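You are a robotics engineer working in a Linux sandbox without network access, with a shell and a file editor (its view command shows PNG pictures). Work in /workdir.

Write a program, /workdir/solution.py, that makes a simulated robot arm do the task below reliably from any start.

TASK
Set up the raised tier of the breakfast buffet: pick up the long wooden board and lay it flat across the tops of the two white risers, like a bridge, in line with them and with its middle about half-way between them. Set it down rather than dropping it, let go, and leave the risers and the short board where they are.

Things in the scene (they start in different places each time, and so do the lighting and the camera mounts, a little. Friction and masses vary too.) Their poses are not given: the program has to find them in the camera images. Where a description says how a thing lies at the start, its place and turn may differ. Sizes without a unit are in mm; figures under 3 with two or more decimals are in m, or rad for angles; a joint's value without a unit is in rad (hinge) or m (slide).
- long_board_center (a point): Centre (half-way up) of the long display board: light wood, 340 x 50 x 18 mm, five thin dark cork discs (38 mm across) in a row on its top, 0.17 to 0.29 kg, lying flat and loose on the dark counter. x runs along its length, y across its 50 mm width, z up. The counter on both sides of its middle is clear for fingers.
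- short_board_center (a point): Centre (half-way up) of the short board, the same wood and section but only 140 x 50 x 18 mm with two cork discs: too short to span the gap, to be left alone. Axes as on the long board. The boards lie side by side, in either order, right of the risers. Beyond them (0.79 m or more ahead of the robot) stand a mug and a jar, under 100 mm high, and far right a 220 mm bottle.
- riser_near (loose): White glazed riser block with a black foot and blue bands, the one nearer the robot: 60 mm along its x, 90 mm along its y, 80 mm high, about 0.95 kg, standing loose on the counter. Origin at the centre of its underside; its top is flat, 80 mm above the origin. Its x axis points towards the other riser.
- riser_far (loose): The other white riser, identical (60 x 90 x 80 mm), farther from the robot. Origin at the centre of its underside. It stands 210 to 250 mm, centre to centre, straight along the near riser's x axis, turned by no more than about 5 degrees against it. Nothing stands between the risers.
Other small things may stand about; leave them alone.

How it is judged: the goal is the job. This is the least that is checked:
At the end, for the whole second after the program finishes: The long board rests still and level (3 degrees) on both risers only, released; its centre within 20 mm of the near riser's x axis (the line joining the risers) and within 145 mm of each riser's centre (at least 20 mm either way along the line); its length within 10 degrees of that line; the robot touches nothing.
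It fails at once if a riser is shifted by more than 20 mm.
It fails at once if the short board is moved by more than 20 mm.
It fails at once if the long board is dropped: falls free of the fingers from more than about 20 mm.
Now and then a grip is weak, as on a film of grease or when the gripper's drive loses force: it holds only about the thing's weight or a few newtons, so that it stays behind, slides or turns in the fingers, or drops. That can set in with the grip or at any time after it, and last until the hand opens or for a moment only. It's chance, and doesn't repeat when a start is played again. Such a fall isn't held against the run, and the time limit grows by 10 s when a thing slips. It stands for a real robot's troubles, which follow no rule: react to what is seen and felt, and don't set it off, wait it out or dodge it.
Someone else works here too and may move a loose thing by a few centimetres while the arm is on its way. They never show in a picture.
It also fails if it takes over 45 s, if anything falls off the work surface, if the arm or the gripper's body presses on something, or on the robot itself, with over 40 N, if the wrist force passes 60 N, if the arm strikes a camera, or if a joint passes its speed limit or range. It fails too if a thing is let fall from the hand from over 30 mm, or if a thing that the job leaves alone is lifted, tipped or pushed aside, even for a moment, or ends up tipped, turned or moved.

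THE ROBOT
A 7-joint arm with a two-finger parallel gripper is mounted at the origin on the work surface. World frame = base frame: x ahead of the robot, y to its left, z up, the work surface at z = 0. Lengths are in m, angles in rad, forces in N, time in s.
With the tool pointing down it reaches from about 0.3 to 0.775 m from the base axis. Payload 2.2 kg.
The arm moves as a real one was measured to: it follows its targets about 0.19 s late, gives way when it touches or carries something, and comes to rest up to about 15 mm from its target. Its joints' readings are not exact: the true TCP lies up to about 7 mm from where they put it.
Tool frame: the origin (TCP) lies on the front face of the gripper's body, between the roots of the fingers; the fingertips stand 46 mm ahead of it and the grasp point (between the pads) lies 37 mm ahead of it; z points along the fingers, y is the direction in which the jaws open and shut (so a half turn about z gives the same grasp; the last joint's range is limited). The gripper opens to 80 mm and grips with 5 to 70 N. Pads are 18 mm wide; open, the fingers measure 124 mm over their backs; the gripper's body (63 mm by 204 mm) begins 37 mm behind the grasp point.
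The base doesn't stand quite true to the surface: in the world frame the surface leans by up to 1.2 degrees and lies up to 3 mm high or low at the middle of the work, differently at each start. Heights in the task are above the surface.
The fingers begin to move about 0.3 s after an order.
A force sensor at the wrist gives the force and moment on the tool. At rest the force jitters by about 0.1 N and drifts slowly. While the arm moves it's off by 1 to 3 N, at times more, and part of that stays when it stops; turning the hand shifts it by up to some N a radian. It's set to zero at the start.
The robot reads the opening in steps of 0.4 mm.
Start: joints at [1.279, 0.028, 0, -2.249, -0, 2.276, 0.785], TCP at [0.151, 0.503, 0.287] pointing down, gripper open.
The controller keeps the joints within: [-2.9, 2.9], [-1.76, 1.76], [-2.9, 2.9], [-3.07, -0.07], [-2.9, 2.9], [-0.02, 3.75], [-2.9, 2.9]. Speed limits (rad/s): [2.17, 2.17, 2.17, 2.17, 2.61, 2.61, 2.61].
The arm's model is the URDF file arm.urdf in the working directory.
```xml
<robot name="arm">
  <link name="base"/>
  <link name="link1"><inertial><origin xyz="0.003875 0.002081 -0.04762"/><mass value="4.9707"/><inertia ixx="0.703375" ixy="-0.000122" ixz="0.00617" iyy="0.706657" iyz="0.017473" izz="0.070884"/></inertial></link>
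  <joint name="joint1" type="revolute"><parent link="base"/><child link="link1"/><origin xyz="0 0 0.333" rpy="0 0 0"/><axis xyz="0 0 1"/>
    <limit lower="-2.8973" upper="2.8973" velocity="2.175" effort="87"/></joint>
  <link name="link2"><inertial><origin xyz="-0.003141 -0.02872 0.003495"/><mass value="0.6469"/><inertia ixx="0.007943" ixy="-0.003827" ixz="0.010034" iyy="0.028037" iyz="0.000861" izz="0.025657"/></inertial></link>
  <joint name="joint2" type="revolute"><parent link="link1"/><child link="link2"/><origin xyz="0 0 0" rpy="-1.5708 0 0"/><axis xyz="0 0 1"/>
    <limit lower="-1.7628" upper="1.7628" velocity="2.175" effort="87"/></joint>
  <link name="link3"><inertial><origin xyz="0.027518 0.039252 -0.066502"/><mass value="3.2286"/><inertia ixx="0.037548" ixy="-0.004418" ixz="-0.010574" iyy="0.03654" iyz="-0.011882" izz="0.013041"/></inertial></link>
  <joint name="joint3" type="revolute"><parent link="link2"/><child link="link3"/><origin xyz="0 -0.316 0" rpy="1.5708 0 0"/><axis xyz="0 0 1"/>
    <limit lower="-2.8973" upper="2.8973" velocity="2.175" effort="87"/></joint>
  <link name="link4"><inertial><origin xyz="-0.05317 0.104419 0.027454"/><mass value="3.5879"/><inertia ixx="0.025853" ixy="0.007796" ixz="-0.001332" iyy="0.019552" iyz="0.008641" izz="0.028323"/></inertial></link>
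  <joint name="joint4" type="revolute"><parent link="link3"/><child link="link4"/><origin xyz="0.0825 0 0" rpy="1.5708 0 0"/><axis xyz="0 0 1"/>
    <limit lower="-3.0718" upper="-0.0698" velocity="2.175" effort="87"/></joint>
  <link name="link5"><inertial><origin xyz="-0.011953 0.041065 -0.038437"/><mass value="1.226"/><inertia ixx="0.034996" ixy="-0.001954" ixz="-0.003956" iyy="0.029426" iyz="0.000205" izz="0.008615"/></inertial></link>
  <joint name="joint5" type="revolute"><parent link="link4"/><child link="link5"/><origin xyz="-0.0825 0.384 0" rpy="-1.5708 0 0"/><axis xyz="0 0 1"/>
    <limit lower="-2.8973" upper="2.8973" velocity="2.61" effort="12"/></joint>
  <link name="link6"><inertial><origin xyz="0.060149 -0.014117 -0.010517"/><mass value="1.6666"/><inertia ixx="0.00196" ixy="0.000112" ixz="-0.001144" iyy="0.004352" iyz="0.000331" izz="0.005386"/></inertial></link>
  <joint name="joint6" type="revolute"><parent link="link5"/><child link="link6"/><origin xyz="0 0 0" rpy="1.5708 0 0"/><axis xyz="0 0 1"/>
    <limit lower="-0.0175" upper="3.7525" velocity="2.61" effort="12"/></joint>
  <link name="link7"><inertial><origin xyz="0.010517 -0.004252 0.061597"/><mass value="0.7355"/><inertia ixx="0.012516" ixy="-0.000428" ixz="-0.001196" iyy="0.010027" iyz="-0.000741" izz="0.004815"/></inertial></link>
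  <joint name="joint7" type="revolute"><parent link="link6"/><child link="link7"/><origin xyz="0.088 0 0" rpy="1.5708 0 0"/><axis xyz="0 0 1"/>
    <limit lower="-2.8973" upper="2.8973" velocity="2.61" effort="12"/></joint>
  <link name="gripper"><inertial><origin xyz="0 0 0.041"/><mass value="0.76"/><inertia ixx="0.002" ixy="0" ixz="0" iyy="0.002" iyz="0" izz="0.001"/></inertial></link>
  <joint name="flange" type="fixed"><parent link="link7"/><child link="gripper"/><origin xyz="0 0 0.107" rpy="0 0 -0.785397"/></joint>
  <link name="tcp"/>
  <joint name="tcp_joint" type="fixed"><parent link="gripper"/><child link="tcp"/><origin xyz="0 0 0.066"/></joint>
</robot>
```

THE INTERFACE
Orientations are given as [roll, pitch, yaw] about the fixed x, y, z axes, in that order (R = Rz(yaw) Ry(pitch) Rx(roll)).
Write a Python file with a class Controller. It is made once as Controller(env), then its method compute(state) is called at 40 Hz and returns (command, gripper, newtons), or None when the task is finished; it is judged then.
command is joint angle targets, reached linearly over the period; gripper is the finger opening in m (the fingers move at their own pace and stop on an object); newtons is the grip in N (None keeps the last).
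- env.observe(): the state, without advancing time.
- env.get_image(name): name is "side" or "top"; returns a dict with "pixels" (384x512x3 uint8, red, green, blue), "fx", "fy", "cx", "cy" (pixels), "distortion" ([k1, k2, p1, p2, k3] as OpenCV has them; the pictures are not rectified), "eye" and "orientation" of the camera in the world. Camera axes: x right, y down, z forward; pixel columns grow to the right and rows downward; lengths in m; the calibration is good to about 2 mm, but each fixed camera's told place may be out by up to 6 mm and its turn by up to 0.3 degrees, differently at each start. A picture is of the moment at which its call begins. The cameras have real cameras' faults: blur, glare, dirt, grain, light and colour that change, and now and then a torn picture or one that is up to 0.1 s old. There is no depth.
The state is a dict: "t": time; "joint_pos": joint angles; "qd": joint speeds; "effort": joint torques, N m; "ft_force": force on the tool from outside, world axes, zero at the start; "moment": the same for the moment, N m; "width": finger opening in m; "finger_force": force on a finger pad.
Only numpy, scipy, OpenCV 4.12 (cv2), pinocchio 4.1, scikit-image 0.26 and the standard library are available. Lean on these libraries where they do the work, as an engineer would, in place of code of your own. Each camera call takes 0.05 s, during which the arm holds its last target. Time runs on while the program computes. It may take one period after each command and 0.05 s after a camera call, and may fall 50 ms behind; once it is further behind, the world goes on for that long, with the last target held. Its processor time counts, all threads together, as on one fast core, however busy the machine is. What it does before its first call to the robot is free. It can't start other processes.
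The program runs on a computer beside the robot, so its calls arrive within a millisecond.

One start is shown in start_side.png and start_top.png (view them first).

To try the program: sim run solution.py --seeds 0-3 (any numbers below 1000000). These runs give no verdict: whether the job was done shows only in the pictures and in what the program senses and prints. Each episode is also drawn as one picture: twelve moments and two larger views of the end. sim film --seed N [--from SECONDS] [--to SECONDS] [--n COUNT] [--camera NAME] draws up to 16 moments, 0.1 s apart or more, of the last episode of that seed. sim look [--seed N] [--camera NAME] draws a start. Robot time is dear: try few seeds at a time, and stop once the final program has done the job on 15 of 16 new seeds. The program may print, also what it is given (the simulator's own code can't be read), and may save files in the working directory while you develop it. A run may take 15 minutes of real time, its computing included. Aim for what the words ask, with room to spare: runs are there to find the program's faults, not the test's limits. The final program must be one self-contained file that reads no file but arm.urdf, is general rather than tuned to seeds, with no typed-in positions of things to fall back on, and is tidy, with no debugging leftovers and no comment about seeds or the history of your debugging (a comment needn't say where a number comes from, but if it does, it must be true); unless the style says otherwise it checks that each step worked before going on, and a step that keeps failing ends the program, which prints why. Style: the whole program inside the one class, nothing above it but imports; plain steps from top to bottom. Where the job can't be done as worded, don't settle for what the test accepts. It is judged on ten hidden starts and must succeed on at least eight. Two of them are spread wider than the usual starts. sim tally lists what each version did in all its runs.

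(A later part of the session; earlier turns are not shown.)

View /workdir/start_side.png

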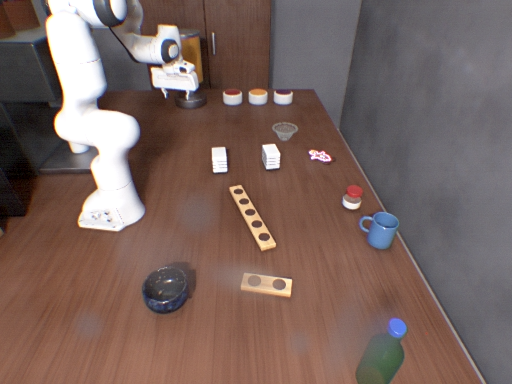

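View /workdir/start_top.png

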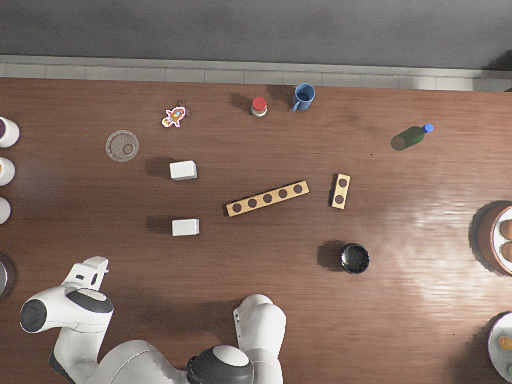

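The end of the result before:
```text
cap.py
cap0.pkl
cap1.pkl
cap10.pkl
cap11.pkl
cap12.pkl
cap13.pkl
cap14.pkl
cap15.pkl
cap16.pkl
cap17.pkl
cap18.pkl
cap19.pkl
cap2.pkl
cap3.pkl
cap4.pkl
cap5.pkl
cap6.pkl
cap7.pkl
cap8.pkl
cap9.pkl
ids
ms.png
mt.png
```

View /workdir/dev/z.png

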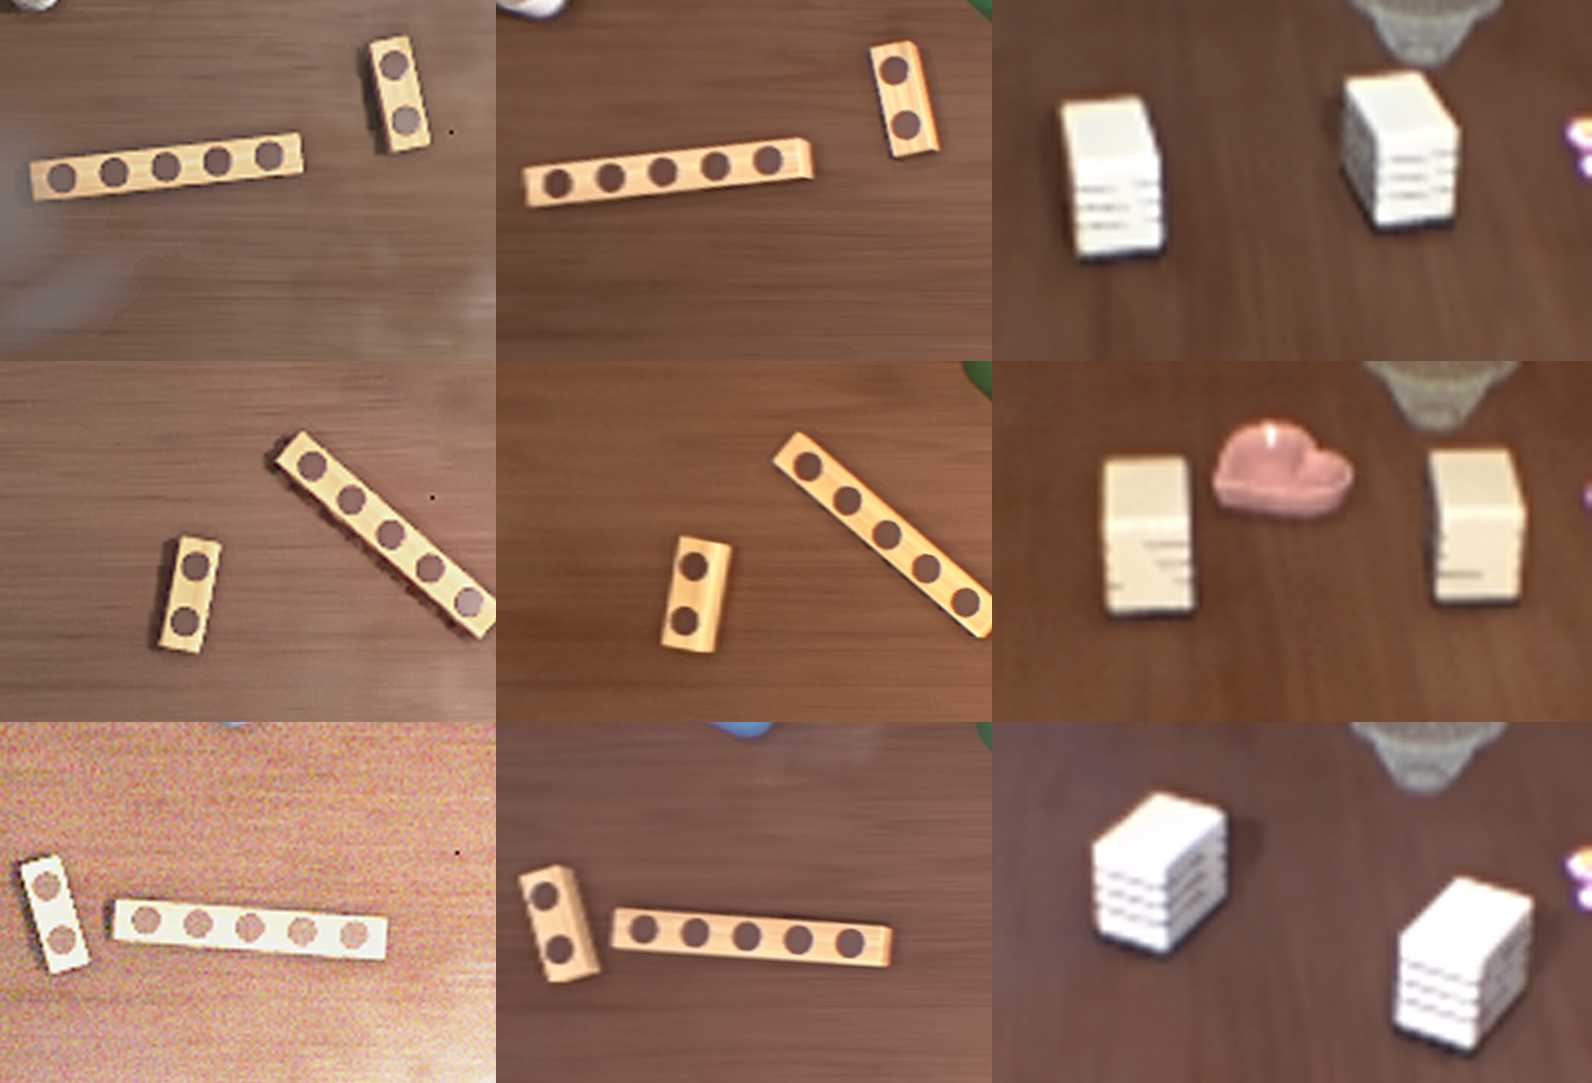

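```bash
cd /workdir; cat > solution.py <<'E'
import itertools
from collections import deque
from types import SimpleNamespace

import cv2
import numpy as np
import pinocchio as pin
from scipy.interpolate import CubicSpline
from scipy.ndimage import map_coordinates
from scipy.optimize import minimize
from scipy.spatial.transform import Rotation
from skimage.feature import peak_local_max


class Controller:
    """Lays the long board across the two risers.

    The steps are generators that yield one command per period; `job` lists them.
    A pose is [x, y, z, yaw, pitch]: of the middle of the top face for the board and
    the risers, and of the point between the fingertips for the hand, whose x axis
    runs along the board that it holds.
    """

    PERIOD = 0.025
    LAG_PERIODS = 8
    CAMERAS = ("top", "side")

    BOARD = np.array([0.340, 0.050, 0.018])
    DISCS = 0.065 * np.arange(-2, 3)
    DISC_RADIUS = 0.019
    RISER = np.array([0.060, 0.090, 0.080])
    RISER_FOOT = 0.006
    SEARCH_AREA = (0.20, 0.92, -0.66, 0.62)
    CHANCE_MATCH = 0.4          # a correlation below this speaks against a pose

    TIP = 0.046
    OPEN = 0.080
    GRIP = 50.0
    CLEAR_HEIGHT = 0.130        # above the risers, the mug and the jar
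    TOUCH_FORCE = 5.0
    KNOCK_FORCE = 15.0
    ATTEMPTS = 5

    class Failed(Exception):
        """The job cannot go on."""

    class Retry(Exception):
        """This attempt did not work; the board has to be picked up afresh."""

    def __init__(self, env):
        self.env = env
        self.model = pin.buildModelFromUrdf("arm.urdf")
        self.data = self.model.createData()
        self.tcp = self.model.getFrameId("tcp")
        self.state = env.observe()
        self.joints = np.array(self.state["joint_pos"])
        self.goal = self.hand_pose()
        self.sent = deque([self.joints] * self.LAG_PERIODS, self.LAG_PERIODS)
        self.trim = np.zeros(7)
        self.opening = self.OPEN
        self.holding = False
        self.counter_height = 0.0
        self.shifts = {place: {name: np.zeros(3) for name in self.CAMERAS}
                       for place in ("board", "risers")}
        self.steps = self.job()

    def compute(self, state):
        self.state = state
        try:
            return next(self.steps, None)
        except self.Failed as reason:
            print(f"Stopped at {state['t']:.1f} s: {reason}")
            return None

    # ------------------------------------------------------------------ the job

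    def job(self):
        board = yield from self.survey()
        for _ in range(self.ATTEMPTS):
            try:
                yield from self.pick(board)
                yield from self.carry()
                yield from self.set_down()
            except self.Retry as reason:
                print(f"At {self.state['t']:.1f} s: {reason}")
            yield from self.let_go()
            board = yield from self.inspect()
            if self.bridges(board):
                print("The board lies across the risers.")
                return
        raise self.Failed(f"the board is not in place after {self.ATTEMPTS} attempts")

    # STEPS

    # ------------------------------------------------------------------ moving

    @staticmethod
    def rotation(pose):
        """Rotation matrix of a pose, or of each of several."""
        return Rotation.from_euler("ZY", pose[..., 3:5]).as_matrix()

    @staticmethod
    def half_turns_off(angle):
        """The angle brought to within a quarter turn of zero."""
        return (angle + np.pi / 2) % np.pi - np.pi / 2

    def hand_pose(self):
        pin.framesForwardKinematics(self.model, self.data, np.array(self.state["joint_pos"]))
        tool = self.data.oMf[self.tcp]
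        along = tool.rotation[:, 0]
        tips = tool.translation + self.TIP * tool.rotation[:, 2]
        return np.r_[tips, np.arctan2(along[1], along[0]), -np.arcsin(along[2])]

    # MOVING

    # ------------------------------------------------------------------ seeing

    def look(self, frames=3):
        """One undistorted view per camera; the median of the frames drops torn ones."""
        views = []
        for name in self.CAMERAS:
            shots = [self.env.get_image(name) for _ in range(frames)]
            shot = shots[-1]
            matrix = np.array([[shot["fx"], 0, shot["cx"]], [0, shot["fy"], shot["cy"]], [0, 0, 1]])
            pixels = np.sort([s["pixels"][..., 1:] for s in shots], axis=0)[frames // 2]
            pixels = cv2.undistort(pixels.astype(np.float32), matrix, np.array(shot["distortion"]))
            green, blue = cv2.split(cv2.GaussianBlur(pixels, (0, 0), 0.6))
            views.append(SimpleNamespace(
                name=name, green=green, blue=blue, matrix=matrix, eye=np.array(shot["eye"]),
                axes=Rotation.from_euler("xyz", shot["orientation"]).as_matrix(),
                clear=np.ones_like(green)))
        self.state = self.env.observe()
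        return [self.mask_arm(view) for view in views]

    def aligned(self, views, place):
        """The views with the cameras shifted so that they agree about things at this place."""
        return [SimpleNamespace(**{**vars(v), "eye": v.eye + self.shifts[place][v.name]}) for v in views]

    @staticmethod
    def project(view, points):
        rays = (points - view.eye) @ (view.axes @ view.matrix.T)
        return rays[..., :2] / rays[..., 2:]

    @staticmethod
    def sample(image, pixels):
        return map_coordinates(image, [pixels[..., 1], pixels[..., 0]], order=1)

    def mask_box(self, view, origin, axes, low, high):
        """The view with whatever this box covers marked as hidden."""
        corners = np.array(list(itertools.product(*zip(low, high)))) @ axes.T + origin
        outline = cv2.convexHull(np.round(self.project(view, corners)).astype(np.int32))
        clear = cv2.fillConvexPoly(view.clear.copy(), outline, 0.0)
        return SimpleNamespace(**{**vars(view), "clear": clear})

    def mask_arm(self, view):
        pin.framesForwardKinematics(self.model, self.data, np.array(self.state["joint_pos"]))
        tool = self.data.oMf[self.tcp]
        chain = [np.zeros(3)] + [self.data.oMi[i].translation for i in (2, 3, 4, 5, 7)]
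        chain.append(tool.act(np.array([0, 0, -0.09])))
        for start, end, radius in zip(chain, chain[1:], (0.10, 0.08, 0.08, 0.08, 0.07, 0.05)):
            for point in np.linspace(start, end, 10):
                size = view.matrix[0, 0] * radius / ((point - view.eye) @ view.axes[:, 2])
                cv2.circle(view.clear, self.project(view, point).astype(int).tolist(), int(size), 0.0, -1)
        view = self.mask_box(view, tool.translation, tool.rotation, (-0.034, -0.105, -0.07), (0.034, 0.105, 0.003))
        reach = self.state["width"] / 2 + 0.022
        return self.mask_box(view, tool.translation, tool.rotation, (-0.012, -reach, 0), (0.012, reach, self.TIP))

    def evidence(self, values, pattern, weights):
        """Correlation of grey values with a pattern, less chance, times the share in sight."""
        total = weights.sum(-1, keepdims=True) + 1e-6
        values = values - (weights * values).sum(-1, keepdims=True) / total
        pattern = pattern - (weights * pattern).sum(-1, keepdims=True) / total
        spread = (weights * (values ** 2 + 4.0)).sum(-1) * (weights * pattern ** 2).sum(-1)
        correlation = (weights * values * pattern).sum(-1) / np.sqrt(spread + 1e-6)
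        return (correlation - self.CHANCE_MATCH) / (1 - self.CHANCE_MATCH) * weights.mean(-1)

    def disc_pattern(self, x, y):
        return np.tanh((np.hypot(x, y) - self.DISC_RADIUS) / 0.004)

    def board_score(self, view, poses):
        """About the share of the five discs that show where these poses put them."""
        x, y = (a.ravel() for a in np.meshgrid(np.linspace(-0.03, 0.03, 11), np.linspace(-0.02, 0.02, 7)))
        axes = self.rotation(poses)[:, None, None]
        along = (self.DISCS[:, None] + x)[..., None]
        points = poses[:, None, None, :3] + along * axes[..., 0] + y[:, None] * axes[..., 1]
        pixels = self.project(view, points)
        weights = self.sample(view.clear, pixels)
        discs = self.evidence(self.sample(view.green, pixels), self.disc_pattern(x, y), weights)
        return (discs * weights.mean(-1)).mean(-1)

    def riser_score(self, view, poses):
        """How well a bright outline shows where these poses put the riser's."""
        half = (self.RISER - [0, 0, self.RISER_FOOT]) / 2
        normals = np.vstack([np.eye(3), -np.eye(3)])
        first, second = np.array([p for p in itertools.combinations(range(6), 2) if p[1] - p[0] != 3]).T
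        middles = (normals[first] + normals[second]) * half
        runs = np.cross(normals[first], normals[second]) * half
        axes = self.rotation(poses)
        centres = poses[:, :3] - [0, 0, half[2]]
        eye = np.einsum("nji,nj->ni", axes, view.eye - centres)
        facing = eye @ normals.T > np.tile(half, 2)
        on_outline = facing[:, first] != facing[:, second]

        edges = middles[:, None] + np.linspace(-0.8, 0.8, 6)[:, None] * runs[:, None]
        pixels = self.project(view, np.einsum("nij,ekj->neki", axes, edges) + centres[:, None, None])
        run = pixels[:, :, -1] - pixels[:, :, 0]
        length = np.linalg.norm(run, axis=-1) + 1e-6
        outward = run[..., ::-1] * [1, -1] / length[..., None]
        outward *= np.sign((outward * (pixels[:, :, 0] - self.project(view, centres)[:, None])).sum(-1, keepdims=True))
        steps = np.array([-3.0, -1.0, 1.0, 3.0])
        probes = pixels[:, :, :, None] + steps[:, None] * outward[:, :, None, None]

        share = on_outline * length
        share *= share.shape[1] / share.sum(1, keepdims=True)
        weights = self.sample(view.clear, probes) * share[..., None, None]
        pattern = np.broadcast_to(-np.tanh(steps), weights.shape)
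        return self.evidence(*(a.reshape(len(poses), -1) for a in (self.sample(view.blue, probes), pattern, weights)))

    @staticmethod
    def around(pose, *offsets):
        """Every combination of these offsets, one list for each of the pose's leading values."""
        offsets = list(offsets) + [[0.0]] * (5 - len(offsets))
        return pose + np.array(list(itertools.product(*offsets)))

    @staticmethod
    def fit(score, views, guesses, free=(0, 1, 3)):
        """Refines the best guess in its free values; returns the pose and its best score in a view."""
        guesses = np.atleast_2d(guesses)
        start = guesses[np.argmax(sum(score(view, guesses) for view in views))]
        units = np.diag([0.004, 0.004, 0.004, 0.04, 0.04])[list(free)]
        result = minimize(lambda step: -sum(score(view, (start + step @ units)[None])[0] for view in views),
                          np.zeros(len(free)), method="Nelder-Mead",
                          options={"initial_simplex": np.eye(len(free) + 1, len(free), -1),
                                   "xatol": 0.1, "fatol": 0.003, "maxfev": 150})
        pose = start + result.x @ units
        return pose, max(score(view, pose[None])[0] for view in views)

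    def plan_view(self, view, image, height, cell):
        """The image as a map of the plane at this height, and each cell's place."""
        x0, x1, y0, y1 = self.SEARCH_AREA
        places = np.stack(np.meshgrid(np.arange(x0, x1, cell), np.arange(y0, y1, cell), [height], indexing="ij"), -1)[:, :, 0]
        pixels = self.project(view, places).astype(np.float32)
        plan = cv2.remap(image, pixels, None, cv2.INTER_LINEAR, borderMode=cv2.BORDER_REPLICATE)
        return plan, cv2.remap(view.clear, pixels, None, cv2.INTER_LINEAR), places

    def board_guesses(self, view, height):
        """The likeliest rows of five dark discs in the plane at this height."""
        cell = 0.004
        plan, clear, places = self.plan_view(view, view.green, height, cell)
        x, y = np.mgrid[-6:7, -6:7] * cell
        disc = np.where(np.hypot(x, y) < 0.026, self.disc_pattern(x, y), 0).astype(np.float32)
        match = np.pad(cv2.matchTemplate(plan, disc, cv2.TM_CCOEFF_NORMED), 6)
        match = np.pad(np.maximum(match - 0.3, -0.2) * clear, 40)
        yaws = np.radians(np.arange(-90, 90, 2))
        height_cells, width_cells = plan.shape
        rows = np.zeros((len(yaws), *plan.shape), np.float32)
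        for row, yaw in zip(rows, yaws):
            for i, j in np.round(40 + np.outer(self.DISCS / cell, [np.cos(yaw), np.sin(yaw)])).astype(int):
                row += match[i:i + height_cells, j:j + width_cells]
        peaks = peak_local_max(rows.max(0), min_distance=5, num_peaks=6)
        return np.array([[*places[i, j], yaws[rows[:, i, j].argmax()], 0] for i, j in peaks]).reshape(-1, 5)

    def riser_guesses(self, view):
        """The likeliest white patches of a riser's size."""
        plan, clear, places = self.plan_view(view, view.blue, 0.6 * self.RISER[2], 0.008)
        plan = np.log(plan + 20)
        patches = (cv2.GaussianBlur(plan, (0, 0), 2.5) - cv2.GaussianBlur(plan, (0, 0), 6)) * clear
        peaks = peak_local_max(patches, min_distance=5, num_peaks=8)
        return np.array([[*places[i, j, :2], self.RISER[2], 0, 0] for i, j in peaks]).reshape(-1, 5)

    def find_risers(self, views):
        """The pair of blocks that face each other at the right distance, nearer one first."""
        steps = np.linspace(-0.012, 0.012, 3)
        found = []
        for guess in np.vstack([self.riser_guesses(view) for view in views]):
            if all(np.linalg.norm(guess[:2] - pose[:2]) > 0.03 for pose, _ in found):
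                guesses = self.around(guess, steps, steps, [0], np.radians(np.arange(-90, 90, 22.5)))
                pose, _ = self.fit(self.riser_score, views, guesses)
                found.append((pose, sum(self.riser_score(view, pose[None])[0] for view in views)))
        pairs = []
        for (a, score_a), (b, score_b) in itertools.combinations(found, 2):
            dx, dy = b[:2] - a[:2]
            turns = self.half_turns_off(np.array([a[3], b[3]]) - np.arctan2(dy, dx))
            if 0.16 < np.hypot(dx, dy) < 0.30 and np.abs(turns).max() < 0.5 and min(score_a, score_b) > 0.3:
                pairs.append((score_a + score_b, sorted([a, b], key=lambda pose: np.hypot(*pose[:2]))))
        return max(pairs, key=lambda pair: pair[0])[1] if pairs else None

    def align_cameras(self, views, place, score, poses):
        """Shifts the cameras to a weighted mean of where each of them sees these things."""
        trust = {"top": np.array([1.0, 1.0, 1.0]), "side": np.array([1.0, 0.3, 1.0])}
        steps = np.linspace(-0.015, 0.015, 5)
        offsets = {}
        for view in views:
            fits = [self.fit(score, [view], self.around(pose, steps, steps)) for pose in poses]
            if min(quality for _, quality in fits) > 0.35:
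                offsets[view.name] = np.mean([seen[:3] - pose[:3] for (seen, _), pose in zip(fits, poses)], axis=0)
        if offsets:
            mean = sum(trust[name] * offsets[name] for name in offsets) / sum(trust[name] for name in offsets)
            self.shifts[place].update({name: mean - offset for name, offset in offsets.items()})
            poses = [pose + np.r_[mean, 0, 0] for pose in poses]
        return [self.fit(score, self.aligned(views, place), pose)[0] for pose in poses]
E
cat > dev/off.py <<'E'
import sys,pickle,time,cv2,numpy as np,os
os.chdir('/workdir'); sys.path.insert(0,'.')
cv2.setNumThreads(1)
from solution import Controller
np.set_printoptions(precision=3,suppress=True,linewidth=200)
class Env:
    def __init__(s,d): s.d=d; s.i=0
    def observe(s): return s.d['state']
    def get_image(s,n): s.i+=1; return s.d[n][s.i%len(s.d[n])]
if __name__=='__main__':
  for i in range(20):
    c=Controller(Env(pickle.load(open(f'dev/cap{i}.pkl','rb'))))
    t=time.process_time(); v=c.look(); t1=time.process_time()
    g=np.vstack([c.board_guesses(x,.018) for x in v]); b,q=c.fit(c.board_score,v,g)
    b,=c.align_cameras(v,'board',c.board_score,[b]); t2=time.process_time()
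    r=c.find_risers(v); r=c.align_cameras(v,'risers',c.riser_score,r); t3=time.process_time()
    d=r[1]-r[0]; a=np.arctan2(d[1],d[0])
    print(i,b[[0,1,3]],np.array([c.board_score(x,b[None])[0] for x in c.aligned(v,'board')]),((c.shifts['board']['top']-c.shifts['board']['side'])[:2]*1e3).round(),'|',r[0][:2],'%.3f %.0f'%(np.hypot(*d[:2]),np.degrees(a)),np.degrees(c.half_turns_off(np.array([r[0][3],r[1][3]])-a)).round(1),np.ravel([c.riser_score(x,np.array(r)) for x in c.aligned(v,'risers')]).round(2),((c.shifts['risers']['top']-c.shifts['risers']['side'])[:2]*1e3).round(),'%.2f %.2f %.2f'%(t1-t,t2-t1,t3-t2))
E
OMP_NUM_THREADS=1 python3 dev/off.py
```

```text
0 [ 0.588 -0.087 -1.461] [0.961 0.963] [-7. -2.] | [0.393 0.296] 0.214 7 [-0.5  1.3] [0.94 0.78 0.98 0.81] [-7.  6.] 0.03 0.07 0.55
1 [ 0.408 -0.258 -1.179] [0.973 0.97 ] [  5. -13.] | [0.386 0.398] 0.244 -21 [ 1.5 -2.9] [0.88 0.81 0.8  0.68] [  5. -15.] 0.03 0.06 0.46
2 [ 0.545 -0.007  0.834] [0.971 0.95 ] [-3.  2.] | [0.386 0.239] 0.239 4 [0.6 2.7] [0.97 0.86 0.99 0.91] [-3.  6.] 0.03 0.06 0.51
3 [ 0.584 -0.368  0.857] [0.972 0.973] [-1.  0.] | [0.404 0.297] 0.235 -0 [ 0.6 -4.7] [0.97 0.76 0.95 0.87] [ 1. -8.] 0.03 0.06 0.47
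4 [ 0.58  -0.135 -0.787] [0.948 0.929] [2. 1.] | [0.389 0.309] 0.243 -0 [0.5 2.8] [0.98 0.79 0.97 0.89] [-3.  2.] 0.02 0.06 0.46
5 [ 0.354 -0.295 -0.664] [0.945 0.969] [ 0. -8.] | [0.386 0.308] 0.250 6 [ 0.  -1.6] [0.98 0.98 0.99 0.93] [-3. 15.] 0.03 0.06 0.58
6 [ 0.505  0.004 -0.188] [0.971 0.93 ] [4. 8.] | [0.371 0.318] 0.251 -17 [ 1.8 -3. ] [0.93 0.91 0.96 0.95] [ 5. 12.] 0.03 0.06 0.51
7 [ 0.438 -0.385  0.818] [0.953 0.96 ] [-2. -2.] | [0.438 0.179] 0.230 -23 [0.9 4.9] [0.96 0.77 0.97 0.99] [-5. 12.] 0.03 0.06 0.57
8 [ 0.461 -0.151 -0.878] [0.978 0.974] [-1. -5.] | [0.382 0.225] 0.218 11 [-1.4 -4.5] [0.97 0.79 0.94 0.82] [-1. -8.] 0.02 0.07 0.54
9 [ 0.538 -0.192  1.503] [0.95  0.956] [-11.  -1.] | [0.427 0.335] 0.244 -32 [ 1.4 -0.2] [0.97 0.96 0.88 0.83] [-16.  -0.] 0.03 0.06 0.52
10 [ 0.508 -0.18   0.471] [0.98  0.969] [-1.  8.] | [0.369 0.228] 0.242 9 [-0.1 -3.9] [0.98 0.86 0.97 0.88] [-2. 20.] 0.03 0.07 0.49
11 [ 0.426 -0.18  -1.165] [0.926 0.957] [7. 1.] | [0.324 0.324] 0.221 5 [0.3 1.7] [0.98 0.94 0.98 0.98] [6. 1.] 0.02 0.06 0.60
12 [ 0.517 -0.411  0.613] [0.782 0.787] [-4.  5.] | [0.476 0.073] 0.221 -5 [-0.9 -0.9] [0.96 0.95 0.96 0.95] [-9.  7.] 0.03 0.06 0.56
13 [ 0.532 -0.249  0.215] [0.972 0.968] [-8. -3.] | [0.318 0.282] 0.231 -12 [2.  1.7] [0.91 0.95 0.83 0.91] [-10.   6.] 0.03 0.07 0.58
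14 [ 0.648 -0.221 -0.104] [0.979 0.96 ] [-1. -6.] | [0.354 0.337] 0.239 -3 [ 1.  -2.7] [0.98 0.93 0.94 0.94] [ -1. -16.] 0.02 0.06 0.53
15 [ 0.478 -0.093  0.729] [0.967 0.948] [-2. -9.] | [0.379 0.246] 0.248 -24 [1.9 2.1] [0.96 0.9  0.73 0.76] [-4. -2.] 0.03 0.07 0.50
16 [ 0.587 -0.282 -1.236] [0.973 0.979] [4. 7.] | [0.333 0.262] 0.236 19 [-0.7  0.9] [0.95 0.96 0.95 0.96] [0. 3.] 0.03 0.07 0.51
17 [ 0.566 -0.159  0.821] [0.954 0.959] [ 4. -9.] | [0.394 0.253] 0.252 -26 [1.3 2. ] [0.94 0.85 0.96 0.95] [1. 0.] 0.03 0.06 0.53
18 [ 0.526 -0.251 -1.179] [0.953 0.976] [-1.  5.] | [0.345 0.247] 0.247 29 [-0.9  1.3] [0.96 0.97 0.98 0.98] [-3. 17.] 0.03 0.06 0.50
19 [ 0.412 -0.35   1.518] [0.863 0.975] [ -3. -12.] | [0.337 0.334] 0.237 9 [-0.5 -2.4] [0.96 0.86 0.98 0.88] [-2.  1.] 0.03 0.06 0.54
```

```bash
cd /workdir; cat > dev/steps.txt <<'E'
    def survey(self):
        """Finds the board and the risers, and brings the two cameras into agreement."""
        for _ in range(3):
            views = self.look()
            guesses = np.vstack([self.board_guesses(view, self.BOARD[2]) for view in views])
            board, quality = self.fit(self.board_score, views, guesses)
            risers = self.find_risers(views)
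            if risers and quality > 0.5:
                board, = self.align_cameras(views, "board", self.board_score, [board])
                self.risers = self.align_cameras(views, "risers", self.riser_score, risers)
                return board
            yield from self.wait(0.3)
        raise self.Failed("cannot find the long board" if risers else "cannot find the two risers")

    def pick(self, board):
        """Takes the board by its middle and lifts it clear."""
        grasp = self.grasp_pose(board)
        hover = grasp + [0, 0, self.counter_height + 0.05, 0, 0]
        yield from self.move(self.at_clear_height(hover), hover)

        # The board may have been moved while the arm was on its way.
        for _ in range(3):
            yield from self.settle()
            board = self.follow_board(board)
            grasp, planned = self.grasp_pose(board), grasp
            if np.linalg.norm(grasp[:2] - planned[:2]) < 0.004 and abs(grasp[3] - planned[3]) < 0.04:
                break
            yield from self.move(grasp + [0, 0, self.counter_height + 0.05, 0, 0])

        # On the counter the fingertips feel for it; higher up they just reach past the board.
        on_counter = grasp[2] < 0.015
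        bottom = grasp + [0, 0, self.counter_height - (0.025 if on_counter else 0.005), 0, 0]
        touched = yield from self.feel_down(bottom, self.TOUCH_FORCE)
        if touched:
            touch_height = self.goal[2]
            yield from self.move(self.goal + [0, 0, 0.002, 0, 0])
        elif on_counter:
            raise self.Retry("the fingertips did not meet the counter")

        self.opening = 0.0
        yield from self.wait_for_fingers()
        if abs(self.state["width"] - self.BOARD[1]) > 0.005:
            self.misses += 1
            raise self.Retry("the fingers did not close on the board")
        if touched and on_counter:
            self.counter_height = touch_height
        self.holding = True

        start = self.goal
        yield from self.move(self.at_clear_height(start))
        yield from self.settle()
        held = self.held_board(self.aligned(self.look(), "board"))
        if abs(held[4]) > 0.12:
            yield from self.feel_down(start - [0, 0, 0.01, 0, 0], self.SET_FORCE, speed=0.06)
            raise self.Retry("the board turned in the fingers, so it was put back")

    def carry(self):
        """Lines the board up beside the risers, then brings it over them."""
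        over = self.bridge_pose() + [0, 0, self.CLEAR_HEIGHT - self.RISER[2], 0, 0]
        across = self.rotation(over)[:, 1]
        distance = (self.goal - over)[:3] @ across
        if abs(distance) > self.BESIDE:
            beside = over + np.r_[np.sign(distance) * self.BESIDE * across, 0, 0]
            beside[2] = self.goal[2]
            beside[3] = self.goal[3] + self.half_turns_off(over[3] - self.goal[3])
            yield from self.move(beside)
            yield from self.settle()

        # The board is steered by where the cameras see it against the risers.
        for _ in range(5):
            views = self.aligned(self.look(), "risers")
            held = self.held_board(views)
            self.follow_risers(views, held)
            target = self.bridge_pose() + [0, 0, self.CLEAR_HEIGHT - self.RISER[2], 0, 0]
            error = target - held
            error[3] = self.half_turns_off(error[3])
            if np.hypot(*error[:2]) < 0.004 and np.abs(error[3:]).max() < 0.03:
                break
            goal = self.hand_pose(like=self.goal) + error
            if abs(error[4]) < 0.03:
                goal[4] = self.goal[4]
            else:
                yield from self.move(np.r_[self.goal[:4], goal[4]])
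            yield from self.move(goal, speed=0.15)
            yield from self.settle()
        if np.hypot(*error[:2]) > 0.012:
            raise self.Failed("cannot bring the board over the risers")
        self.gap = held[2] - self.bridge_pose()[2]

    def set_down(self):
        """Lowers the board until the risers take its weight."""
        start = self.goal
        yield from self.move(start - [0, 0, self.gap - 0.022, 0, 0], speed=0.1)
        yield from self.settle()
        if not (yield from self.feel_down(start - [0, 0, self.gap + 0.025, 0, 0], self.SET_FORCE)):
            raise self.Failed("the board does not meet the risers")

    def let_go(self):
        """Opens the fingers and draws them up, clear of everything."""
        self.holding = False
        self.opening = self.OPEN
        yield from self.wait_for_fingers()
        if self.state["width"] < self.OPEN - 0.01:
            raise self.Failed("the fingers do not open")
        yield from self.move(np.r_[self.goal[:2], self.PARK_HEIGHT, self.goal[3], 0], limit=2 * self.KNOCK_FORCE)

    def inspect(self):
        """Finds the board wherever it lies now, moving the arm out of sight if need be."""
        for stand_back in (False, True, False):
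            if stand_back:
                bearing = np.arctan2(self.goal[1], self.goal[0]) + 0.7
                yield from self.move(np.r_[0.4 * np.cos(bearing), 0.4 * np.sin(bearing), self.PARK_HEIGHT, bearing, 0])
            yield from self.wait(0.3)
            views = self.look()
            board, quality = self.find_board(views)
            if quality > 0.5:
                self.follow_risers(self.aligned(views, "risers"), board)
                return board
        raise self.Failed("cannot find the long board lying face up")

    def bridges(self, board):
        """Whether the board lies level on the risers, in line with them and half-way."""
        bridge = self.bridge_pose()
        error = board - bridge
        along, across, up = np.abs(error[:3] @ self.rotation(bridge))
        return (along < 0.015 and across < 0.012 and up < 0.015
                and abs(self.half_turns_off(error[3])) < 0.09 and abs(error[4]) < 0.07)

    # ------------------------------------------------------------------ planning

    def bridge_pose(self):
        """The board's pose when it lies on the risers."""
        near, far = self.risers
        dx, dy = far[:2] - near[:2]
        return np.r_[(near[:2] + far[:2]) / 2, self.RISER[2] + self.BOARD[2], np.arctan2(dy, dx), 0]

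    def at_clear_height(self, pose):
        return np.r_[pose[:2], max(self.counter_height + self.CLEAR_HEIGHT, pose[2]), pose[3], 0]

    def grasp_pose(self, board):
        """Fingertips level with the board's underside, as near its middle as the risers allow."""
        bridge = self.bridge_pose()

        def wrist_turn(yaw):
            final = yaw + self.half_turns_off(bridge[3] - yaw)
            return max(abs(np.pi / 4 + np.arctan2(pose[1], pose[0]) - angle)
                       for pose, angle in ((board, yaw), (bridge, final)))

        yaw = min(board[3] + np.pi * np.arange(-2, 3), key=wrist_turn)
        axes = self.rotation(board)
        underside = board[:3] - self.BOARD[2] * axes[:, 2]
        shifts = [0.0, 0.02, -0.02, 0.04, -0.04]
        for shift in np.roll(shifts, -2 * (self.misses // 2)):
            grasp = np.r_[underside + shift * axes[:, 0], yaw, board[4] * np.cos(yaw - board[3])]
            if self.hand_fits(grasp):
                return grasp
        raise self.Failed("the risers leave the hand no room to take the board")

    def hand_fits(self, grasp):
        """Whether the fingers and the hand's body stay clear of the risers."""
        parts = [(0.030, 0.134)]
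        if grasp[2] + self.TIP < self.RISER[2] + 0.02:
            parts.append((0.073, 0.214))
        hand = [(grasp[:2] * 1e3, np.array(part) * 1e3, np.degrees(grasp[3])) for part in parts]
        blocks = [(pose[:2] * 1e3, self.RISER[:2] * 1e3, np.degrees(pose[3])) for pose in self.risers]
        return all(cv2.rotatedRectangleIntersection(part, block)[0] == cv2.INTERSECT_NONE
                   for part in hand for block in blocks)
E
cat > dev/moving.txt <<'E'
    def solve(self, pose, joints):
        """Joint angles for a hand pose, from a nearby guess, with the elbow kept upright."""
        axes = self.rotation(pose) @ np.diag([1.0, -1.0, -1.0])
        target = pin.SE3(axes, pose[:3] - self.TIP * axes[:, 2])
        for _ in range(30):
            pin.framesForwardKinematics(self.model, self.data, joints)
            error = pin.log6(self.data.oMf[self.tcp].actInv(target)).vector
            if np.linalg.norm(error) < 1e-4:
                break
            jacobian = pin.computeFrameJacobian(self.model, self.data, joints, self.tcp)
            joints = joints + np.linalg.solve(np.vstack([jacobian, np.eye(7)[2]]), np.r_[error, -0.2 * joints[2]])
        inside = np.minimum(joints - self.model.lowerPositionLimit, self.model.upperPositionLimit - joints)
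        if np.linalg.norm(error) > 1e-3 or inside.min() < 0.03:
            raise self.Failed(f"the arm cannot reach {pose[:3].round(3)}")
        return joints

    def tick(self, correct=True):
        """One period. The trim takes up what the arm falls short of its targets."""
        if self.holding and self.state["width"] < self.BOARD[1] - 0.008:
            self.halt()
            raise self.Retry("the board slipped out of the fingers")
        if correct:
            self.trim = np.clip(self.trim + 0.05 * (self.sent[0] - self.state["joint_pos"]), -0.05, 0.05)
        self.sent.append(self.joints)
        yield self.joints + self.trim, self.opening, self.GRIP

    def halt(self):
        """Makes the place where the arm is now its goal."""
        self.joints = np.array(self.state["joint_pos"])
        self.goal = self.hand_pose(like=self.goal)
        self.sent.extend([self.joints] * self.LAG_PERIODS)

    def wait(self, seconds, correct=False):
        for _ in range(round(seconds / self.PERIOD)):
            yield from self.tick(correct)

    def settle(self):
        """Waits, for a second at most, until the hand rests at its goal."""
        yield from self.wait(0.25, correct=True)
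        for _ in range(30):
            error = self.hand_pose(like=self.goal) - self.goal
            if np.linalg.norm(error[:3]) < 0.002 and np.abs(self.state["qd"]).max() < 0.02:
                break
            yield from self.tick()

    def wait_for_fingers(self):
        yield from self.wait(0.45)
        for _ in range(20):
            width = self.state["width"]
            yield from self.wait(0.1)
            if abs(self.state["width"] - width) < 0.0005:
                break

    def path(self, poses, speed):
        """Poses and joint angles along a smooth path from the goal through these poses, and its time."""
        poses = np.array([self.goal, *poses])
        legs = np.linalg.norm(np.diff(poses, axis=0) * [1, 1, 1, 0.2, 0.3], axis=1) + 1e-4
        curve = PchipInterpolator(np.r_[0, np.cumsum(legs)] / legs.sum(), poses)
        knots = np.linspace(0, 1, 4 + int(legs.sum() / 0.03))
        joints = [self.joints]
        for pose in curve(knots[1:]):
            joints.append(self.solve(pose, joints[-1]))
        joint_curve = CubicSpline(knots, joints)
        seconds = max(legs.sum() / speed, 3.2 * np.max(np.abs(joint_curve(knots, 1)) / self.model.velocityLimit))
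        return curve, joint_curve, seconds

    def move(self, *poses, speed=0.35, limit=KNOCK_FORCE):
        """Moves through the poses; gives up if the hand runs into something."""
        curve, joint_curve, seconds = self.path(poses, speed)
        force = np.array(self.state["ft_force"])
        for t in np.linspace(0, 1, round((seconds + 0.35) / self.PERIOD))[1:]:
            share = t ** 3 * (10 - 15 * t + 6 * t ** 2)
            self.goal, self.joints = curve(share), joint_curve(share)
            yield from self.tick()
            if np.linalg.norm(self.state["ft_force"] - force) > limit:
                self.halt()
                raise self.Failed("the hand ran into something")

    def feel_down(self, pose, force, speed=0.03):
        """Creeps towards the pose until something bears this force; returns whether it did."""
        curve, joint_curve, seconds = self.path([pose], speed)
        felt = deque([self.state["ft_force"][2]] * 2, 2)
        free = felt[0]
        for t in np.arange(self.PERIOD, seconds + 0.3, self.PERIOD):
            share = min(t / seconds, 1.0)
            self.goal, self.joints = curve(share), joint_curve(share)
            yield from self.tick(correct=felt[1] - free < force / 2)
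            felt.append(self.state["ft_force"][2])
            if min(felt) - free > force:
                self.halt()
                return True
        return False
E
cat > dev/seeing.txt <<'E'

    def find_board(self, views):
        """The board's pose and score, whether it lies flat, leans on something or is up on the risers."""
        place = "risers" if np.linalg.norm(self.goal[:2] - self.bridge_pose()[:2]) < 0.2 else "board"
        views = self.aligned(views, place)
        guesses = []
        for view in views:
            for height in (0.025, 0.09):
                for guess in self.board_guesses(view, height)[:3]:
                    ray = np.r_[(guess[:3] - view.eye) / (height - view.eye[2]), 0, 0]
                    for rise in np.linspace(-0.035, 0.035, 6):
                        guesses.append(self.around(guess + rise * ray, *[[0]] * 4, np.linspace(-0.4, 0.4, 7)))
        return self.fit(self.board_score, views, np.vstack(guesses), free=range(5))

    def follow_board(self, board):
        """Looks again, past the hand, for a board that was last seen at this pose."""
        near_risers = np.linalg.norm(board[:2] - self.bridge_pose()[:2]) < 0.2
        views = self.aligned(self.look(), "risers" if near_risers else "board")
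        steps = np.linspace(-0.06, 0.06, 13)
        guesses = np.vstack([self.around(board, steps, steps)] + [self.board_guesses(view, board[2]) for view in views])
        guesses = guesses[np.linalg.norm(guesses[:, :2] - board[:2], axis=1) < 0.12]
        seen, quality = self.fit(self.board_score, views, guesses)
        if quality < 0.2:
            raise self.Retry("the board is not in sight below the hand")
        return seen

    def held_board(self, views):
        """The pose of the board in the fingers, where it may have slid or turned."""
        hand = self.hand_pose(like=self.goal)
        guesses = []
        for pitch in np.linspace(-0.72, 0.72, 19):
            pose = hand + [0, 0, self.BOARD[2] - self.counter_height - 0.003, 0, pitch]
            guesses += [pose + np.r_[slide * self.rotation(pose)[:, 0], 0, 0] for slide in np.linspace(-0.06, 0.06, 13)]
        seen, quality = self.fit(self.board_score, views, np.array(guesses), free=range(5))
        if quality < 0.2:
            raise self.Failed("cannot see the board in the hand")
        return seen

    def follow_risers(self, views, board):
        """Updates the risers' poses from what the arm and the board leave in sight."""
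        low, high = self.BOARD * [-0.5, -0.5, -1] - 0.003, self.BOARD * [0.5, 0.5, 0] + 0.003
        views = [self.mask_box(view, board[:3], self.rotation(board), low, high) for view in views]
        steps = np.linspace(-0.06, 0.06, 13)
        for i, riser in enumerate(self.risers):
            seen, quality = self.fit(self.riser_score, views, self.around(riser, steps, steps))
            if quality > 0.4 and np.linalg.norm(seen[:2] - riser[:2]) > 0.006:
                self.risers[i] = seen
E
python3 - <<'E'
s=open('solution.py').read()
s=s.replace("    # STEPS\n",open('dev/steps.txt').read()).replace("    # MOVING\n",open('dev/moving.txt').read())+open('dev/seeing.txt').read()
s=s.replace("import CubicSpline","import CubicSpline, PchipInterpolator")
s=s.replace("    TOUCH_FORCE = 5.0\n","    PARK_HEIGHT = 0.200\n    BESIDE = 0.130              # the board's distance from the risers' line before it crosses\n    TOUCH_FORCE = 5.0\n    SET_FORCE = 7.0\n")
s=s.replace("        self.counter_height = 0.0\n","        self.misses = 0\n        self.counter_height = 0.0\n")
s=s.replace("def hand_pose(self):\n","def hand_pose(self, like):\n        \"\"\"The hand's pose by its joints, with the yaw nearest that of `like`.\"\"\"\n")
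s=s.replace("        return np.r_[tips, np.arctan2(along[1], along[0]), -np.arcsin(along[2])]","        yaw = np.unwrap([like[3], np.arctan2(along[1], along[0])])[1]\n        return np.r_[tips, yaw, -np.arcsin(along[2])]")
s=s.replace("self.goal = self.hand_pose()","self.goal = self.hand_pose(like=np.zeros(5))")
open('solution.py','w').write(s)
E
cat > dev/wrap.txt <<'E'

import pickle, os
np.set_printoptions(precision=3,suppress=True,linewidth=200)
Base=Controller
class Controller(Base):
    def __init__(s,env):
        s.log=[]; s.looks=[]; s.tag=None
        class E:
            def observe(_): return env.observe()
            def get_image(_,n):
                im=env.get_image(n); s.looks[-1][n].append(im)
                if s.tag is None: s.tag=int(abs(im['eye'][0])*1e8)%100000; print('tag',s.tag)
                return im
        super().__init__(E())
    def p(s,*a): print('%.2f'%s.state['t'],*a)
    def look(s,*a):
        s.looks.append({'top':[],'side':[]}); v=super().look(*a); s.looks[-1]['state']=s.state; s.looks[-1]['goal']=s.goal; s.v=v; return v
    def sc(s,v,b): return np.array([s.board_score(x,b[None])[0] for x in v]).round(2)
    def survey(s):
        b=yield from super().survey(); s.p('survey',b,s.bridge_pose()); return b
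    def follow_board(s,b):
        r=super().follow_board(b); s.p('follow',r-b,s.sc(s.aligned(s.v,'board'),r)); return r
    def held_board(s,v,*a):
        r=super().held_board(v,*a); s.p('held-hand',r-s.hand_pose(s.goal),s.sc(v,r),'to bridge',r-s.bridge_pose(),'w %.4f'%s.state['width']); return r
    def follow_risers(s,v,b):
        o=np.array(s.risers); super().follow_risers(v,b); d=np.array(s.risers)-o
        if np.abs(d).max()>0: s.p('RISERS',d[0],d[1])
    def feel_down(s,*a,**k):
        r=yield from super().feel_down(*a,**k); s.p('feel',r,s.goal); return r
    def find_board(s,v):
        b,q=super().find_board(v); e=b-s.bridge_pose(); e[3]=s.half_turns_off(e[3]); s.p('find',b,'%.2f'%q,'err',e); return b,q
    def compute(s,st):
        try: r=super().compute(st)
        except Exception:
            import traceback; print(traceback.format_exc()); r=None
        if r is None: pickle.dump(dict(log=s.log,looks=s.looks,shifts=s.shifts,risers=getattr(s,'risers',None)),open(f'/workdir/dev/run{s.tag}.pkl','wb'))
        else: s.log.append(dict(st,cmd=r[0],goal=s.goal,hand=s.hand_pose(s.goal),trim=s.trim,open=r[1]))
        return r
E
cat > dev/go.sh <<'E'
cd /workdir; cat solution.py dev/wrap.txt > dev/logged.py; sim run dev/logged.py --seeds $1 | tee -a dev/all.log
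E
sh dev/go.sh 0-1
```

```text
seed 0: ran (27.96 s, 1.48 s of it while the program computed)
  peaks (forces smoothed over 0.04 s; joint_speed as a share of its limit): {'wrist_N': 12.33, 'joint_speed': 0.52}
  printed:
    tag 79540
    0.30 survey [ 0.588 -0.087  0.018 -1.463  0.   ] [0.499 0.309 0.098 0.121 0.   ]
    6.61 follow [-0.    -0.001  0.     0.002  0.   ] [0.15 0.54]
    8.49 feel True [ 0.589 -0.088  0.003  1.677 -0.001]
    11.64 held-hand [ 0.001 -0.     0.014  0.011 -0.004] [0.18 0.39] to bridge [ 0.084 -0.396  0.051  1.568 -0.008] w 0.0496
    15.79 held-hand [-0.002  0.003  0.012  0.024  0.007] [0.1  0.57] to bridge [ 0.013 -0.125  0.05   0.013  0.002] w 0.0496
    18.36 held-hand [-0.003  0.011  0.009 -0.006 -0.005] [0.16 0.54] to bridge [ 0.001  0.007  0.045 -0.033 -0.005] w 0.0496
    20.13 held-hand [-0.003  0.017  0.006 -0.06  -0.032] [0.15 0.54] to bridge [-0.001  0.006  0.047 -0.053 -0.027] w 0.0496
    21.31 held-hand [-0.003  0.016  0.006 -0.062 -0.033] [0.13 0.52] to bridge [-0.001 -0.002  0.051 -0.    -0.03 ] w 0.0496
    24.27 feel True [ 0.503  0.292  0.089  0.183 -0.004]
    26.40 find [ 0.5    0.308  0.094  0.12  -0.037] 0.85 err [ 0.001 -0.001 -0.004 -0.001 -0.037]
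    26.40 RISERS [0. 0. 0. 0. 0.] [ 0.009  0.005  0.    -0.258  0.   ]
    The board lies across the risers.
seed 1: ran (41.31 s, 1.38 s of it while the program computed)
  peaks (forces smoothed over 0.04 s; joint_speed as a share of its limit): {'wrist_N': 10.2, 'joint_speed': 0.54}
  printed:
    tag 68022
    0.30 survey [ 0.408 -0.258  0.018 -1.179  0.   ] [ 0.5    0.355  0.098 -0.36   0.   ]
    8.80 follow [ 0.024 -0.059  0.     0.021  0.   ] [-0.07  0.53]
    13.48 follow [-0.023  0.059  0.    -0.019  0.   ] [0.34 0.32]
    18.17 follow [ 0.024 -0.059  0.     0.022  0.   ] [-0.07  0.53]
    24.09 feel True [ 0.432 -0.316  0.004 -1.163  0.001]
    27.29 held-hand [-0.023  0.065 -0.008  0.027 -0.124] [0.05 0.22] to bridge [-0.096 -0.603  0.029 -0.777 -0.115] w 0.0496
    30.79 held-hand [-0.053  0.024  0.015 -0.005 -0.002] [0.03 0.51] to bridge [-0.096 -0.097  0.047 -0.003 -0.001] w 0.0496
    33.43 held-hand [-0.055  0.026  0.013  0.013  0.007] [0.03 0.5 ] to bridge [0.002 0.005 0.049 0.018 0.008] w 0.0496
    34.60 held-hand [-0.055  0.028  0.013 -0.001  0.002] [0.03 0.51] to bridge [-0.     0.001  0.05  -0.014  0.004] w 0.0496
    37.62 feel True [ 0.557  0.33   0.083 -0.374 -0.003]
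    39.75 find [ 0.502  0.36   0.095 -0.385  0.005] 0.81 err [ 0.002  0.005 -0.003 -0.025  0.005]
    The board lies across the risers.
seed 0 drawn, picture: /workdir/pics/film_22_0.png
seed 1 drawn, picture: /workdir/pics/film_22_1.png
2 run
```

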